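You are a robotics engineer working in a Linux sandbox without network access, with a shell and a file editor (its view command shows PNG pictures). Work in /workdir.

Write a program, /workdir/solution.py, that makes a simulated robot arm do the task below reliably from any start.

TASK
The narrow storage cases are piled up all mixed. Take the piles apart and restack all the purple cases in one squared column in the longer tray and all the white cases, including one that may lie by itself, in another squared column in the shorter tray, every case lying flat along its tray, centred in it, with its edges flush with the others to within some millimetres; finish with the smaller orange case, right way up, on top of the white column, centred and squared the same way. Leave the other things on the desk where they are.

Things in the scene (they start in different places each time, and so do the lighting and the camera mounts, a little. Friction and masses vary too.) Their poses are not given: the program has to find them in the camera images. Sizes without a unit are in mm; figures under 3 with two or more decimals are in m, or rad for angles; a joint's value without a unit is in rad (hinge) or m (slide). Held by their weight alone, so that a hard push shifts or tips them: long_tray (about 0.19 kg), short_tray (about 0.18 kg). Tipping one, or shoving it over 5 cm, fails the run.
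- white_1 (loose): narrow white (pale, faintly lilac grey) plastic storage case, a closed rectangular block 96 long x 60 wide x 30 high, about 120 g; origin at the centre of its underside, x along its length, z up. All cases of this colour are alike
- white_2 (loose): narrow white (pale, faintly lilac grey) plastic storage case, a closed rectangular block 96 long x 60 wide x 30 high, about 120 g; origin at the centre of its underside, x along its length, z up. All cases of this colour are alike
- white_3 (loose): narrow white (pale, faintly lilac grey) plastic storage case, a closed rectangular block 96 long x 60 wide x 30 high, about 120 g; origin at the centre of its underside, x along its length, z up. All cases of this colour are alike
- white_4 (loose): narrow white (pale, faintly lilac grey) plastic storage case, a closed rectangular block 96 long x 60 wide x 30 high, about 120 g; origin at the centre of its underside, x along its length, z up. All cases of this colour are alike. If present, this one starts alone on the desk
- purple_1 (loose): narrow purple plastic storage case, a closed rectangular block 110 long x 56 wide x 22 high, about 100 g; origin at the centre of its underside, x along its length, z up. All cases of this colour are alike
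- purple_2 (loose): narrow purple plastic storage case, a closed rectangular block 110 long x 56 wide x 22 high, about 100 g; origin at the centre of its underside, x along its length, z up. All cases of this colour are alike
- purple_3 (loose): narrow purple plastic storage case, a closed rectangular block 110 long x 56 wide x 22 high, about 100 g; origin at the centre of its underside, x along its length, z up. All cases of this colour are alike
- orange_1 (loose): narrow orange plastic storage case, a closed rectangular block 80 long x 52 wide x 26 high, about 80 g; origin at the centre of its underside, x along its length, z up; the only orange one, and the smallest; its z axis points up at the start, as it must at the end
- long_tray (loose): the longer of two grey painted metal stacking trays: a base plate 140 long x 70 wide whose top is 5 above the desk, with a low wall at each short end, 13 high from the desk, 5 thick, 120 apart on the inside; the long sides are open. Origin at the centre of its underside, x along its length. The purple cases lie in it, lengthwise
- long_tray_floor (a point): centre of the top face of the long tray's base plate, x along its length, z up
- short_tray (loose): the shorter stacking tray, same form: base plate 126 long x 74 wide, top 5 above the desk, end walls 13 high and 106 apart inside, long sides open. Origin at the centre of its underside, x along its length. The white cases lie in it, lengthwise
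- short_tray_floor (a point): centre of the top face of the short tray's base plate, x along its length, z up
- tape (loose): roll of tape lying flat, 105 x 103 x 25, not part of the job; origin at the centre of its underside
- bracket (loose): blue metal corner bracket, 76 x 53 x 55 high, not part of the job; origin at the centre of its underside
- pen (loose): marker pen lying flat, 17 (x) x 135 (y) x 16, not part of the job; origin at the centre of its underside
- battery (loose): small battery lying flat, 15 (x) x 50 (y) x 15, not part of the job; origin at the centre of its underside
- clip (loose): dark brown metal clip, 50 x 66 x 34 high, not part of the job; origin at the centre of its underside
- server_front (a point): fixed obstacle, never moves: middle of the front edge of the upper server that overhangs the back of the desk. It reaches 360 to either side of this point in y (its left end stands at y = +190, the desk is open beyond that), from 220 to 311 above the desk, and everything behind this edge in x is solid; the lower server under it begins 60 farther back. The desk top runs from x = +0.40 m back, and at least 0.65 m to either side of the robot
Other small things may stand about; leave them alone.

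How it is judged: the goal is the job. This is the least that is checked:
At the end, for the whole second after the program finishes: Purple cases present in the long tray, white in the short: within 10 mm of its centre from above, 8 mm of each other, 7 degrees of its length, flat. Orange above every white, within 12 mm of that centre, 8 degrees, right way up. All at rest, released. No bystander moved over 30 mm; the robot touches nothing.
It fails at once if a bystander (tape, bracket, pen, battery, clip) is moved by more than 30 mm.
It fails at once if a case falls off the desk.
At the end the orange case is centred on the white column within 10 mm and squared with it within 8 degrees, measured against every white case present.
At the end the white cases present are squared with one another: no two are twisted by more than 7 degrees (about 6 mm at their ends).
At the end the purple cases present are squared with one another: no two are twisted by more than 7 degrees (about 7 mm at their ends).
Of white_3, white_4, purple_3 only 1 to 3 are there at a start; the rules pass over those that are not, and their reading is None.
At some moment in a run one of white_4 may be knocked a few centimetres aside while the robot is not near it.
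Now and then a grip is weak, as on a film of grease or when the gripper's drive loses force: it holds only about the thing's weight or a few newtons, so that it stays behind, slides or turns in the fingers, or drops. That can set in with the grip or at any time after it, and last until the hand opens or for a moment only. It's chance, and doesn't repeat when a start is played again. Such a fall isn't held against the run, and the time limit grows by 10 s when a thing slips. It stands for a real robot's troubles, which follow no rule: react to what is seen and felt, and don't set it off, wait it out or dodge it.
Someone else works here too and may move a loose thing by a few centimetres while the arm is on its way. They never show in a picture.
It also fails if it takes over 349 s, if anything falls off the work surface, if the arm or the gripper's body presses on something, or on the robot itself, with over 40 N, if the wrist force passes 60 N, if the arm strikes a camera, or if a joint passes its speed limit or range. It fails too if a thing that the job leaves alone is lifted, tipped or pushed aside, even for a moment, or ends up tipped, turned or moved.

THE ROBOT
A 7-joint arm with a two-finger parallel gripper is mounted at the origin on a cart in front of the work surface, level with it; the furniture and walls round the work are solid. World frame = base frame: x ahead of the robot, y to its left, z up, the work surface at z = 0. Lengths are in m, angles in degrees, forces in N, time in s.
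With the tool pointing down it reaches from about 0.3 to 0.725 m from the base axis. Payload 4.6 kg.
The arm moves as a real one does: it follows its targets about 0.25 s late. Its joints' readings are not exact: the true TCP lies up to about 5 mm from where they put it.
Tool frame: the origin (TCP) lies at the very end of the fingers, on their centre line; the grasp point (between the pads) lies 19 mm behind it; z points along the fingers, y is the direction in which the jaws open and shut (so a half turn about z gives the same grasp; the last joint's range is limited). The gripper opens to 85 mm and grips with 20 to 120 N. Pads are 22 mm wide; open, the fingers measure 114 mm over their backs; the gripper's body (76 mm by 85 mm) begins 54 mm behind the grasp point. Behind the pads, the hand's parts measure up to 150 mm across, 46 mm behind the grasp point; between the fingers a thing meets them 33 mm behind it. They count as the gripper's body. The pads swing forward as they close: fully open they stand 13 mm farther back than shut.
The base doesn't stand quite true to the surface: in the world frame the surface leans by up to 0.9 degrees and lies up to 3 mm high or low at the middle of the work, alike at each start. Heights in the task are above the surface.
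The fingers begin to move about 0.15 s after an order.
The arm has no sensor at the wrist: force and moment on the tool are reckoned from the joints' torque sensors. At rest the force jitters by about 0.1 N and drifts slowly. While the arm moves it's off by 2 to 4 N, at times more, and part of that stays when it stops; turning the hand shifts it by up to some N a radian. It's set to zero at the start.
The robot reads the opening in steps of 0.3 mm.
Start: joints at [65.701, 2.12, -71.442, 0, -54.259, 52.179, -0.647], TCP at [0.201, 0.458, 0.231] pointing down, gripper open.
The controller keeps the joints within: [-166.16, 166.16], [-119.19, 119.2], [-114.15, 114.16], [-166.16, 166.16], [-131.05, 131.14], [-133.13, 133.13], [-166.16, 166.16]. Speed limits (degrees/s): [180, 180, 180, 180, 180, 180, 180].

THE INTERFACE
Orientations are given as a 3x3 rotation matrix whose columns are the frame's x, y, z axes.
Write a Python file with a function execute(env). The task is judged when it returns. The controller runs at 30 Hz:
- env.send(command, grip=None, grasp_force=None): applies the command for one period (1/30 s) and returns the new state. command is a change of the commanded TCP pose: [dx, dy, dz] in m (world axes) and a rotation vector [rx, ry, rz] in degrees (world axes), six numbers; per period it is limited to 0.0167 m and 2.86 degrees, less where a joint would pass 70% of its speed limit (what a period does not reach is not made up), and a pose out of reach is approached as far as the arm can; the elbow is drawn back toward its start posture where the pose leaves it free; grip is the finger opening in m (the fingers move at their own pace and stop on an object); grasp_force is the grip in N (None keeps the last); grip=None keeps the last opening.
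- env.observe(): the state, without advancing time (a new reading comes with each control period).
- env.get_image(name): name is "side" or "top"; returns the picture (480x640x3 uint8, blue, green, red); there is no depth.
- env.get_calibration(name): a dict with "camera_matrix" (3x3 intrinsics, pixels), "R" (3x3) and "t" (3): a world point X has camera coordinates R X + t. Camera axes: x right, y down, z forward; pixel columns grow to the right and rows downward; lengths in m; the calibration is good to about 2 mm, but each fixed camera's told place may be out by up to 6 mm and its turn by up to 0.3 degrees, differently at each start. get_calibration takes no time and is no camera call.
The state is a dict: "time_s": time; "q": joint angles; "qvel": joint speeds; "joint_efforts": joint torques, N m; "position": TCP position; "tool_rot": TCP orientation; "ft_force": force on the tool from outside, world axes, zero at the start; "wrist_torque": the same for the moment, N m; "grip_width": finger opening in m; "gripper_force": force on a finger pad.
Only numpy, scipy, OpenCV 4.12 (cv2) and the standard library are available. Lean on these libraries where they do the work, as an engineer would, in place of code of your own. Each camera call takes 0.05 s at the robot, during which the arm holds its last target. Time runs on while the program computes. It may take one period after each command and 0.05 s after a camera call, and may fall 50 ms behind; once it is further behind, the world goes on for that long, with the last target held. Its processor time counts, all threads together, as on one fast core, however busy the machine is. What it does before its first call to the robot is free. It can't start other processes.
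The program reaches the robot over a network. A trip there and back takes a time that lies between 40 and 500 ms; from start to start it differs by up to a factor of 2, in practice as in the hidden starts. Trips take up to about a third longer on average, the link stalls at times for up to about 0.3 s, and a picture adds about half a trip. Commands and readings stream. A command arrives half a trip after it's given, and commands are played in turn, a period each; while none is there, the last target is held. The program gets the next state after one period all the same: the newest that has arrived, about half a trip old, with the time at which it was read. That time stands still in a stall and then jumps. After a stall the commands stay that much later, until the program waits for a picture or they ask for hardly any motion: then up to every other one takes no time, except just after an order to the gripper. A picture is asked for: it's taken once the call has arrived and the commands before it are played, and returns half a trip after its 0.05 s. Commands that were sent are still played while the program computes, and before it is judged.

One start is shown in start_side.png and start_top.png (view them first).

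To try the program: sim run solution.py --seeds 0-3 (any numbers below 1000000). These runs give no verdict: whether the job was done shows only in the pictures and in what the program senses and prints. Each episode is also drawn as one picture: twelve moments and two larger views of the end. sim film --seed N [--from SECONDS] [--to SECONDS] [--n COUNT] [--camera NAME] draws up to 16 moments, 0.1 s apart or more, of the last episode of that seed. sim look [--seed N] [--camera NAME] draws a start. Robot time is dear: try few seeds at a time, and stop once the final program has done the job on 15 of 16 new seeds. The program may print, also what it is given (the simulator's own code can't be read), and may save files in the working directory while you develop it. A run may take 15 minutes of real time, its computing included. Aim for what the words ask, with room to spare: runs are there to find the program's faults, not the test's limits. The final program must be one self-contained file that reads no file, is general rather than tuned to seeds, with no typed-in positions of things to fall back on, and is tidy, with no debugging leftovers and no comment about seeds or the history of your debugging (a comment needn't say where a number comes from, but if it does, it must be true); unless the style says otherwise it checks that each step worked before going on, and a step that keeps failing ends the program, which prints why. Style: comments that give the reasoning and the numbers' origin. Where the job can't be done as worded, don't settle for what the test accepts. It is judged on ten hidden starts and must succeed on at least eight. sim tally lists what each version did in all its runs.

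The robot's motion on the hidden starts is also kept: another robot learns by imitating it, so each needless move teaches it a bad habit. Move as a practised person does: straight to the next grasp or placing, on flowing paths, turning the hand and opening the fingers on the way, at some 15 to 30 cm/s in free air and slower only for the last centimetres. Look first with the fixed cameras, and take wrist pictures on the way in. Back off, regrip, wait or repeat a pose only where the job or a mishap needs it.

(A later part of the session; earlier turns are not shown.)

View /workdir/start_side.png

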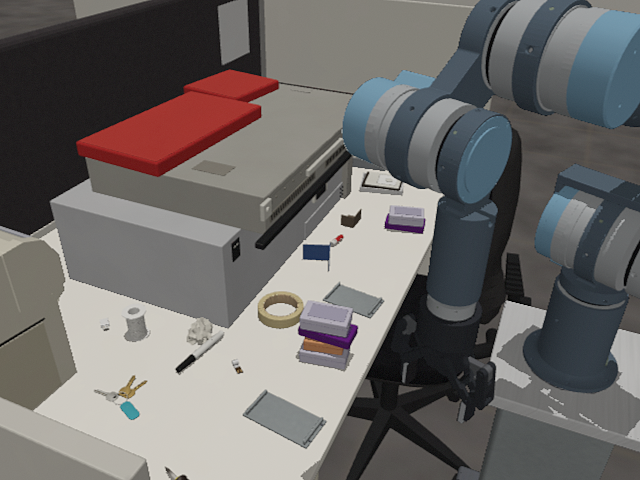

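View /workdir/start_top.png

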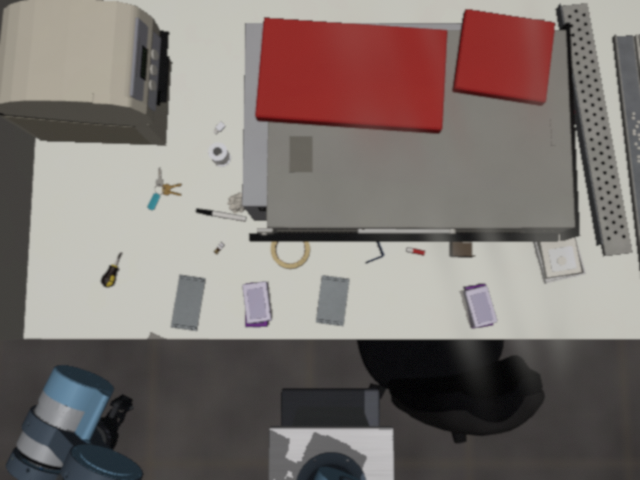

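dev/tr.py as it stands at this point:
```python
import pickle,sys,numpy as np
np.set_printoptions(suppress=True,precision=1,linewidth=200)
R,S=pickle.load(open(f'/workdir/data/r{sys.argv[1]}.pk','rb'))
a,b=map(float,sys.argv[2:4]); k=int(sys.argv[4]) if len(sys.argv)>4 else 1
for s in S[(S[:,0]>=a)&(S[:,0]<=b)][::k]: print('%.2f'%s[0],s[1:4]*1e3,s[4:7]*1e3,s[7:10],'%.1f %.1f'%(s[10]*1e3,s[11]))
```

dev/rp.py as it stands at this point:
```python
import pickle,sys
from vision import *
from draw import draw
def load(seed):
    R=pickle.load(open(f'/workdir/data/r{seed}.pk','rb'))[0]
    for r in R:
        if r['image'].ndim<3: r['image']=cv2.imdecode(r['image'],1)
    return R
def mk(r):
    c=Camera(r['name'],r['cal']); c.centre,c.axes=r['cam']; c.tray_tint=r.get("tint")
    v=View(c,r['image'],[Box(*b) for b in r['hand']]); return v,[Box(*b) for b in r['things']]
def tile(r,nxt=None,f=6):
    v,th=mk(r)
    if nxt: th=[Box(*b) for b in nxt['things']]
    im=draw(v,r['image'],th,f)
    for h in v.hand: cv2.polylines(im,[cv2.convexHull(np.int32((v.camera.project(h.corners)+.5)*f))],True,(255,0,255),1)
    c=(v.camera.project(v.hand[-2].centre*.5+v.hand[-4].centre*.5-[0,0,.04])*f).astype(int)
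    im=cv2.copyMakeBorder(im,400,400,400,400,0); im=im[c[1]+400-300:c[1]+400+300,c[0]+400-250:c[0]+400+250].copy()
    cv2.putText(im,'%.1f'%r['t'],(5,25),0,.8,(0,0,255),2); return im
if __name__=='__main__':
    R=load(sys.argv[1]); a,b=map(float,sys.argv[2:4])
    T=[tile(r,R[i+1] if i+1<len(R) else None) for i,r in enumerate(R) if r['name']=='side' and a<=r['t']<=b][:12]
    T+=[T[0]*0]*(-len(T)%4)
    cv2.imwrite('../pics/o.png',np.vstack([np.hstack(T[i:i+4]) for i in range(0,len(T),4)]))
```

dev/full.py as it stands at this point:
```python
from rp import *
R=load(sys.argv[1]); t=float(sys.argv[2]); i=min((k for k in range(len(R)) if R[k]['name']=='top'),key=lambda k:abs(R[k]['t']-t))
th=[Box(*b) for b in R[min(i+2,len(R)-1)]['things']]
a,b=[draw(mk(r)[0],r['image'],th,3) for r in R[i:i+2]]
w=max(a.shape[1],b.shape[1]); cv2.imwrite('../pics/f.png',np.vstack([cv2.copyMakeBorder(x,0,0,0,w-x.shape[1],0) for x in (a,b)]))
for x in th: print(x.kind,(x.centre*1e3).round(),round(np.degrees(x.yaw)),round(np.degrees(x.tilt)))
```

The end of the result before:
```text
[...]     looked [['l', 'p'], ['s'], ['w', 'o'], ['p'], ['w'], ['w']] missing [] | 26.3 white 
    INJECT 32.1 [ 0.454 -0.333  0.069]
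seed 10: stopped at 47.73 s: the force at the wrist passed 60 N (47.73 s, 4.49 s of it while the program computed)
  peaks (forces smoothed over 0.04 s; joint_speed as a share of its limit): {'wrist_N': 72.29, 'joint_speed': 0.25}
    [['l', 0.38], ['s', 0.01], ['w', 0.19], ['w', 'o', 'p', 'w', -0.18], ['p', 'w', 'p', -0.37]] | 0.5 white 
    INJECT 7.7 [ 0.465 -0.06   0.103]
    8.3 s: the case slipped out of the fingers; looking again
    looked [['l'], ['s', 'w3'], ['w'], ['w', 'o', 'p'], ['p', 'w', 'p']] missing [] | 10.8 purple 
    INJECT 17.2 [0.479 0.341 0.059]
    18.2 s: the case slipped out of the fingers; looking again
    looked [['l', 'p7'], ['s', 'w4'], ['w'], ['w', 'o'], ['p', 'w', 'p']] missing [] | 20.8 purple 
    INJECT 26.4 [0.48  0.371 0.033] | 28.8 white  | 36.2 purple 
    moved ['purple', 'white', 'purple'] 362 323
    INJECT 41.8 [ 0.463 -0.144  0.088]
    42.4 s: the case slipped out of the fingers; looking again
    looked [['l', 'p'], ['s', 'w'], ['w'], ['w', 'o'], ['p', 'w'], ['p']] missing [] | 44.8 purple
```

```bash
cd /workdir/dev; tail -5 ../data/r8.txt ../data/r10.txt; python3 tr.py 8 28.6 31 3; echo;  python3 tr.py 9 31.9 34 2; echo; python3 tr.py 10 46.9 48 3; python3 - <<'E'
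from rp import *
T=[]
for s in (8,9,10):
    R=load(s); T+=[tile(r) for r in R if r['name']=='side'][-2:]
T+=[T[0]*0]*2
cv2.imwrite('../pics/o.png',np.vstack([np.hstack(T[i:i+4]) for i in (0,4)]))
E
python3 full.py 10 44
```

View /workdir/pics/o.png

```text
28.62 [ 451.9 -301.1   33.6] [ 452.2 -302.5   40.8] [-2.2  4.9  1.2] 85.1 0.0
28.73 [ 451.9 -300.5   25.2] [ 452.2 -302.2   40.4] [-2.3  5.   1.2] 85.1 0.0
28.83 [ 451.9 -300.4   16.2] [ 452.1 -301.8   39.7] [-2.4  4.9  1.4] 85.1 0.0
28.93 [ 451.9 -300.4    8.2] [ 451.9 -301.3   37.6] [-2.3  5.2  1.6] 85.1 0.0
29.03 [ 451.9 -300.4    3.8] [ 452.1 -300.9   32.4] [-2.   5.8  1.6] 85.1 0.0
29.12 [ 451.9 -300.4    3. ] [ 452.1 -300.6   25.7] [-2.2  5.1  1.6] 85.1 0.0
29.24 [ 451.9 -300.4    3. ] [ 452.  -300.3   16.6] [-2.4  5.2  1. ] 85.1 0.0
29.30 [ 451.9 -300.4    3. ] [ 451.9 -300.2   12.6] [-2.4  6.1  0.8] 85.1 0.0
29.43 [ 451.9 -300.4    3. ] [ 452.  -300.2    7. ] [-7.4  9.3 27.7] 85.1 14.2
29.54 [ 451.9 -300.4    3. ] [ 453.2 -301.2    6.7] [-7.8  9.9 34.1] 85.1 17.0
29.63 [ 451.9 -300.4    3. ] [ 453.7 -301.6    6.6] [-8.6 10.4 39.2] 85.1 19.6

31.90 [ 460.6 -278.9   75.5] [ 474.7 -167.    72.5] [-1.6 -0.1 -2.9] 59.7 21.9
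31.96 [ 458.5 -297.4   75.3] [ 473.  -182.1   74. ] [-1.7  0.2 -3.7] 59.7 21.9
32.02 [ 456.3 -315.5   73.7] [ 471.  -199.9   75.1] [-0.8 -0.  -3.8] 59.7 21.9
32.10 [ 454.3 -332.8   69.2] [ 468.6 -220.3   75.8] [-0.8 -1.1 -3.7] 59.7 21.9
32.17 [ 452.4 -349.1   61.5] [ 466.4 -238.6   76.2] [-2.1  0.5 -3.4] 59.7 21.9
32.21 [ 450.6 -364.3   52.3] [ 465.1 -250.    76.3] [-2.3 -0.2 -3.1] 59.7 21.9
32.30 [ 449.1 -376.8   43.4] [ 462.1 -275.3   76.2] [-1.5 -0.7 -3.2] 59.7 21.9
32.37 [ 448.2 -384.1   36.1] [ 460.  -293.5   75.1] [-1.1 -1.1 -2.7] 59.7 21.9
32.42 [ 447.9 -386.6   31.3] [ 458.2 -309.    72.7] [-2.4 -0.9 -0.3] 60.3 0.0
32.48 [ 447.9 -387.    29.2] [ 456.7 -322.    69.6] [-2.  -1.  -0.3] 60.3 0.0
32.57 [ 447.9 -387.    28.6] [ 454.  -344.3   61.2] [-2.7 -1.1 -0.2] 60.3 0.0
32.63 [ 447.9 -387.    28.5] [ 452.1 -358.1   53.9] [-3.1 -1.5 -0.5] 55.7 0.0
32.70 [ 447.9 -387.    28.5] [ 450.4 -368.6   46.9] [-3.4 -1.9 -0. ] 49.9 0.0
32.77 [ 447.9 -387.    28.5] [ 448.8 -375.5   40.9] [-1.9 -2.  -0.3] 49.6 0.0

46.94 [463.9 -60.8  40. ] [463.2 -60.7  44.3] [0.9 1.4 1. ] 85.1 0.0
47.06 [464.  -60.8  38.7] [463.8 -60.7  42. ] [0.9 1.3 0.8] 85.1 0.0
47.16 [464.2 -60.8  33.5] [464.  -60.7  41.1] [0.9 1.4 0.5] 85.1 0.0
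47.24 [464.3 -60.7  25. ] [464.  -60.7  40.8] [0.8 1.5 0.8] 85.1 0.0
47.35 [464.3 -60.7  16. ] [464.1 -60.6  40.1] [0.8 1.6 0.9] 85.1 0.0
47.44 [464.3 -60.7   8.1] [464.3 -60.7  38.2] [0.3 1.3 1. ] 85.1 0.0
47.54 [464.3 -60.7   3.8] [464.4 -60.7  33.5] [0.8 1.6 1.3] 85.1 0.0
long tray [480. 380.   2.] 10 0
short tray [467.   9.   2.] 9 0
white [469. 189.  15.] -5 0
orange [ 469. -179.   43.] -13 0
white [ 471. -184.   15.] -9 0
white [ 462. -378.   37.] 5 0
purple [ 460. -374.   11.] 9 0
purple [480. 380.  16.] 10 0
white [467.   9.  20.] 9 0
purple [464. -58.  11.] 8 0
tail: option used in invalid context -- 5
```

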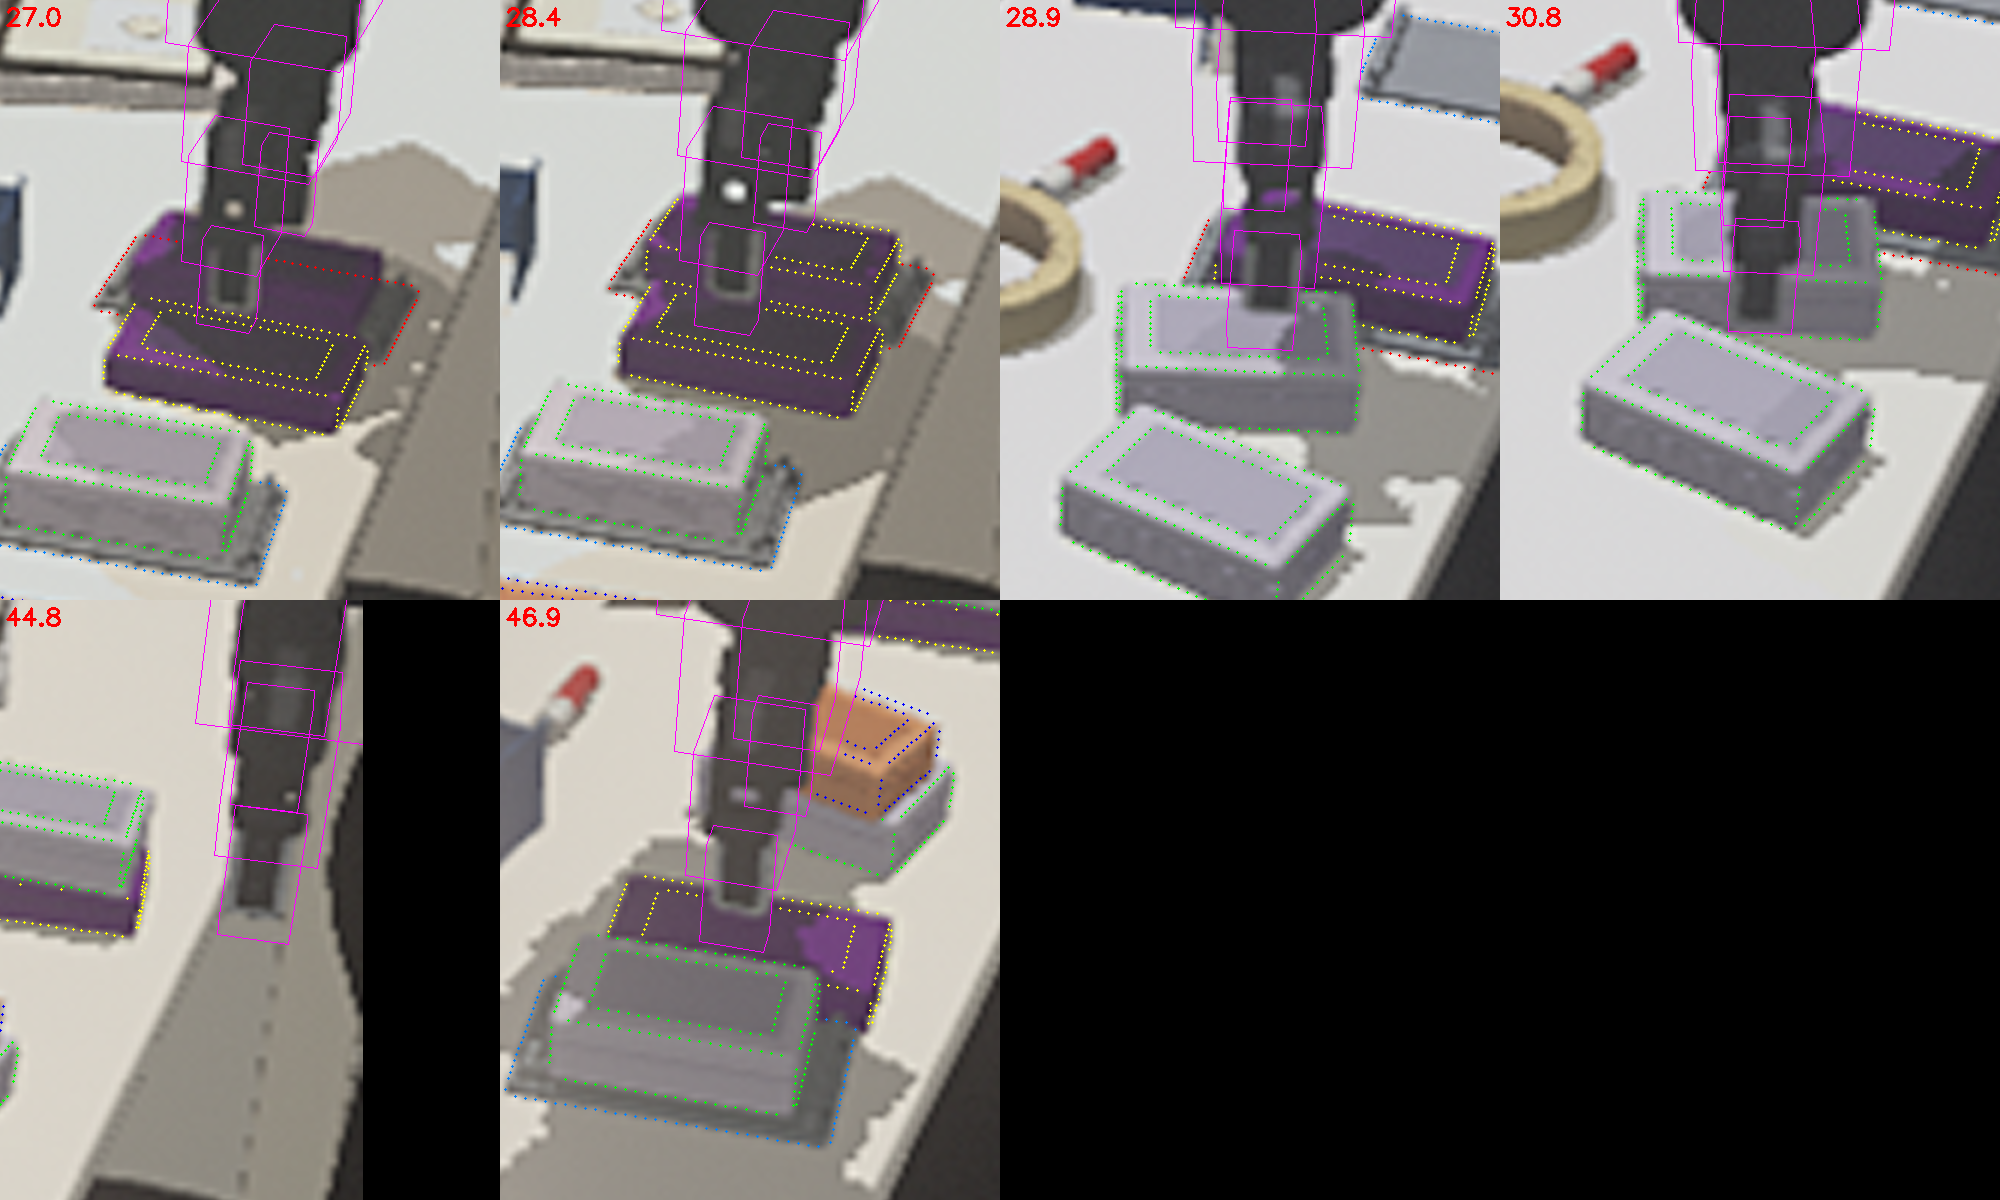

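```bash
cd /workdir/dev; python3 - <<'E'
from rp import *
R=load(7)
for r in R[2:6]:
    v,_=mk(r); tcp=v.hand[-2].centre*.5+v.hand[-4].centre*.5-[0,0,.03]
import pickle
log,pics,cs,ct=pickle.load(open('../data/m.pk','rb'))
O=[]
for im,_,s in (pics[1],pics[3]):
    im=cv2.resize(im,None,fx=2,fy=2)
    for h in np.arange(0,.6,.05):
        p=cs['camera_matrix']@(cs['R']@(s['position']+[0,0,h])+cs['t']); p=(2*p[:2]/p[2]).astype(int); cv2.circle(im,tuple(p),3,(0,0,255),-1); cv2.putText(im,'%.2f'%h,tuple(p+[8,0]),0,.5,(0,255,255),1)
    O.append(im[:700,400:1100])
cv2.imwrite('../pics/o.png',np.hstack(O))
E
sed -n '/^class Job/,$p' task.py
```

View /workdir/pics/o.png

```text
class Job:
    def __init__(self, env):
        self.env, self.arm, self.scene = env, Arm(env), Scene()
        self.cameras = {name: Camera(name, env.get_calibration(name)) for name in ("top", "side")}
        self.home = self.arm.target[0]

    def view(self, name):
        image = self.env.get_image(name)
        self.arm.state = self.env.observe()
        view = View(self.cameras[name], image, self.arm.outline())
        REC(self, name, image, view)  # DEBUG
        return view

    def aim(self, kind, without=None):
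        """Where the next case of this kind belongs: on its column, along its tray."""
        tray = self.scene.tray(kind)
        column = [tray] + [box for box in self.scene.over(tray) if box is not without]
        middle = np.mean([box.centre for box in column], axis=0)
        return flat_box(kind, *middle[:2], column[-1].top, tray.yaw)

    def seated(self):
        """The cases that are in their final places."""
        done = []
        for kind in ("purple", "white"):
            tray = self.scene.tray(kind)
            column = [tray]
            whites = sum(box.kind == "white" for box in self.scene.cases)
            for case in self.scene.over(tray):
                due = "orange" if kind == "white" and len(column) > whites else kind
                middle = np.mean([box.centre for box in column], axis=0)
                if (case.kind != due or np.linalg.norm((case.centre - middle)[:2]) > SEATED_OFF
                        or max(abs(half_turn(case.yaw - tray.yaw)), case.tilt) > SEATED_TURN):
                    break
                column.append(case)
            done += column[1:]
        return done

    def next_move(self):
        """The next case to move and whether it has to be parked; None when all are seated."""
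        seated, hand = self.seated(), self.arm.target[0]
        waiting = [case for case in self.scene.cases if case not in seated]
        moves = []
        for case in waiting:
            if self.scene.over(case):
                continue
            blocked = any(box in waiting and box is not case
                          for box in self.scene.over(self.scene.tray(case.kind)))
            early = case.kind == "orange" and any(box.kind == "white" for box in waiting)
            park = blocked or early
            if not park or self.scene.under(case):
                # Parking waits until there is most room. The lone white case waits too: it may
                # be knocked at any time, and every case above it would have to come off again.
                # Otherwise near cases go first, and high ones, which later flights must clear.
                rank = 2 if case in self.lone else 1 if park else 0
                moves.append((rank, np.linalg.norm((case.centre - hand)[:2]) - 2 * case.top, case, park))
        if not moves:
            return None
        _, _, case, park = min(moves, key=lambda move: move[:2])
        return case, park

    def parking_place(self, case):
        """A clear place in the trays' row, with the shortest way there and on to the tray."""
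        trays = [box for box in self.scene.things if box.kind not in CASES]
        x = np.mean([tray.centre[0] for tray in trays])
        others = [box for box in self.scene.things if box is not case]
        places = []
        for y in np.arange(*self.row, 0.01):
            room = min(abs(box.centre[1] - y) - box.extent(np.array([0, 1, 0])) for box in others)
            way = abs(y - case.centre[1]) + abs(y - self.scene.tray(case.kind).centre[1])
            # The open hand needs 75 mm to either side; 25 mm more are to spare.
            places.append((-min(room, 0.1), round(way, 2), abs(y - case.centre[1]), y))
        if -min(places)[0] < 0.065:
            raise Trouble(f"no room to park the {case.kind} case")
        return flat_box(case.kind, x, min(places)[-1], 0.0, 0.0)

    def grasp_pose(self, case):
        axes = case.axes @ DOWN
        if axes[0, 0] < 0:
            axes = axes * (-1, -1, 1)
        return case.centre + axes[:, 2] * (GRIP_DEPTH[case.kind] - case.size[2] / 2), axes

    def pick(self, case):
        """Grip a case. Returns its pose in the tool's frame."""
        arm, scene = self.arm, self.scene
        point, axes = self.grasp_pose(case)
        arm.fly(np.r_[point[:2], case.top + HOVER], axes, scene.things)

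        # The last look is from just above, since things may be moved while the arm is on its way.
        side = self.view("side")
        scene.track([side], [case])
        scene.sharpen(case, [side])
        LOG("A", case, side, scene)  # DEBUG
        if not scene.confirmed(case, side) or scene.over(case):
            raise Mishap(f"the {case.kind} case is not where it was")
        point, axes = self.grasp_pose(case)
        above = np.r_[point[:2], case.top + 0.01]
        if np.linalg.norm((point - arm.target[0])[:2]) > 0.006:
            above[2] = arm.target[0][2]
        arm.open()
        arm.move([(above, APPROACH), (point, APPROACH)], axes)
        arm.wait(0.17)
        for _ in range(3):
            arm.wait(0.55, grip=case.size[1] - 0.01)
            # The picture comes back once the jaws have shut; they centre and square the case.
            side = self.view("side")
            print("   force", round(arm.state["gripper_force"], 1), arm.state["ft_force"].round(1))  # DEBUG
            if arm.state["gripper_force"] > 0.7 * GRIP_FORCE or arm.state["grip_width"] < case.size[1] - 0.004:
                break
            print(f"{arm.state['time_s']:.1f} s: the grip feels weak; gripping again")
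            arm.wait(0.4, grip=OPEN)
        if abs(arm.state["grip_width"] - case.size[1]) > 0.004:
            raise Mishap(f"the jaws shut to {1000 * arm.state['grip_width']:.0f} mm on the {case.kind} case")
        arm.held_width = arm.state["grip_width"]
        point, axes = arm.pose
        case.axes = axes @ DOWN
        case.centre = case.centre + axes[:, 1] * ((point - case.centre) @ axes[:, 1])
        case.take_pose(search([case], [side], scene.things, 0.01, 0)[1][0])
        refine([case], [side], scene.things, leeway(0.005, 0.005, yaw=1))
        LOG("B", case, side, scene)  # DEBUG
        arm.learn_offset(case)
        point, axes = arm.pose
        return axes.T @ (case.centre - point) * (1, 0, 1)

    def hand_pose(self, goal, grip):
        """The tool pose that brings a case, whose centre is held at `grip`, to `goal`."""
        axes = goal.axes @ DOWN
        return goal.centre - axes @ grip, axes

    def place(self, case, grip, park):
        arm, scene = self.arm, self.scene
        goal = self.parking_place(case) if park else self.aim(case.kind, case)
        scene.lose(case)
        point, axes = self.hand_pose(goal, grip)
        arm.fly(point + HOVER * UP, axes, scene.things, hang=grip[2] + case.size[2] / 2)
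        arm.wait(0.17)    # the arm trails its target; let it all but catch up

        # Measure the held case and its column in one picture, so that the camera's errors cancel.
        side = self.view("side")
        if not arm.holding():
            raise Mishap("the case slipped out of the fingers")
        point, axes = arm.pose
        print("   lag", (1e3 * (point - arm.target[0])).round(1))  # DEBUG
        # The picture is older than the reading: the arm then trailed about twice as far.
        point = 2 * point - arm.target[0]
        arm.wait(PERIOD, grip=case.size[1] - EASED_SQUEEZE)
        expected = Box(case.kind, point + axes @ grip, axes @ DOWN)
        case.take_pose(search([expected], [side], scene.things, 0.016, 0)[1][0])
        # One camera cannot tell depth, but the jaws can: the case lies midway between them.
        sight = case.centre - side.camera.centre
        if abs(sight @ axes[:, 1]) > 0.5 * np.linalg.norm(sight):
            case.centre = case.centre + sight * ((point - case.centre) @ axes[:, 1]) / (sight @ axes[:, 1])
        refine([case], [side], scene.things, leeway(0.008, 0.001, 0.006, 0.3, 6, 0.5),
               frame=axes, priors=[expected])
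        LOG("C", case, side, scene)  # DEBUG
        seen = axes.T @ (case.centre - point)
        print("   grip", (1e3 * grip).round(1), (1e3 * seen).round(1), round(np.degrees(case.tilt), 1))  # DEBUG
        # A case that has slid down will be pushed back up by its support.
        grip = np.array([seen[0], 0.0, grip[2]])
        side.hand.append(case.moved())
        scene.track([side], [] if park else [scene.tray(case.kind)])
        if not park:
            tray = scene.tray(case.kind)
            LOG("T", tray, side, scene)  # DEBUG
            goal = self.aim(case.kind)

        point, axes = self.hand_pose(goal, grip)
        above = np.r_[point[:2], point[2] + 0.012]
        if np.linalg.norm((point - arm.target[0])[:2]) > 0.006:
            above[2] = arm.target[0][2]
        arm.move([(above, APPROACH), (point + 0.004 * UP, APPROACH), (point + RELEASE_GAP * UP, CREEP)],
                 axes, push=40.0)
        arm.wait(0.1)
        arm.held_width = None
        print("   eased", round(arm.state["gripper_force"], 1))  # DEBUG
        arm.wait(0.35, grip=OPEN)

        side = self.view("side")
        case.take_pose(goal)
        scene.add(case)
        scene.track([side], [case])
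        check = case.moved()
        refine([check], [side], [box for box in scene.things if box is not case], leeway(0.003, 0.002, yaw=2))
        LOG("D", check, side, scene, case)  # DEBUG
        print("   placed off", (1e3 * (check.centre - goal.centre)).round(1), round(np.degrees(check.yaw - goal.yaw), 1), arm.state["ft_force"].round(1))  # DEBUG
        if not scene.confirmed(case, side):
            raise Mishap(f"the {case.kind} case did not come to rest where it was put")
        if not any(box.kind == case.kind for box in scene.under(case)):
            arm.learn_offset(check)    # on its like, a case shows too little outline for this

    def stayed_behind(self):
        """After a slip, see from where the hand is whether the case just stayed on its pile."""
        scene = self.scene
        if len(scene.missing) != 1:
            return False
        side, case = self.view("side"), scene.missing[0].moved()
        case.take_pose(search([case], [side], scene.things, 0.02, 10)[1][0])
        refine([case], [side], scene.things)
        shown, colour, edges = side.agreement(case, scene.things)
        if shown < 0.5 or colour < 0.65 or edges < 0.8 or abs(case.bottom - scene.floor(case)) > 0.003:
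            return False
        scene.add(case)
        return True

    def step_back(self):
        """Withdraw the hand from both cameras' views, and look at everything."""
        arm = self.arm
        here = arm.target[0]
        goal = min(self.home, DRAWN_IN, key=lambda point: np.linalg.norm(point - here))
        arm.fly(goal, spin(half_turn(np.arctan2(*arm.sent[1][1::-1, 0]))) @ DOWN, self.scene.things)
        self.scene.look_again(self.view("top"), self.view("side"))
        print("looked", [[b.kind[0] + str(round(np.degrees(b.tilt)) or "") for b in p] for p in self.scene.piles()], "missing", [b.kind for b in self.scene.missing])  # DEBUG
        if self.scene.missing:
            raise Trouble(f"a {self.scene.missing[0].kind} case is nowhere to be seen")

    def run(self):
        self.scene.first_look(self.view("top"), self.view("side"))
        print([[b.kind[0] for b in p] + [p[0].centre[1].round(2).item()] for p in self.scene.piles()])  # DEBUG
        sites = [box.centre[1] for box in self.scene.things]
        self.row = min(sites), max(sites) + 0.005
        self.lone = [pile[0] for pile in self.scene.piles() if len(pile) == 1]
        failures = 0
        while self.arm.state["time_s"] < TIME_LIMIT - 25:
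            move = self.next_move()
            if move is None:
                self.step_back()
                if self.next_move() is None:
                    return
                continue
            case, park = move
            print(round(self.arm.state["time_s"], 1), case.kind, "park" * park)  # DEBUG
            try:
                self.place(case, self.pick(case), park)
                failures = 0
            except Mishap as mishap:
                print(f"{self.arm.state['time_s']:.1f} s: {mishap}; looking again")
                failures += 1
                self.arm.held_width = None
                self.arm.wait(0.3, grip=OPEN)
                if failures > 1 or not self.stayed_behind():
                    self.step_back()
                if failures == 6:
                    raise Trouble(f"six tries in a row failed, the last because {mishap}")
        raise Trouble("the time is up")


def execute(env):
    try:
        Job(env).run()
        print("Done: both columns stand squared in their trays.")
    except Trouble as trouble:
        print(f"Stopped: {trouble}.")
```

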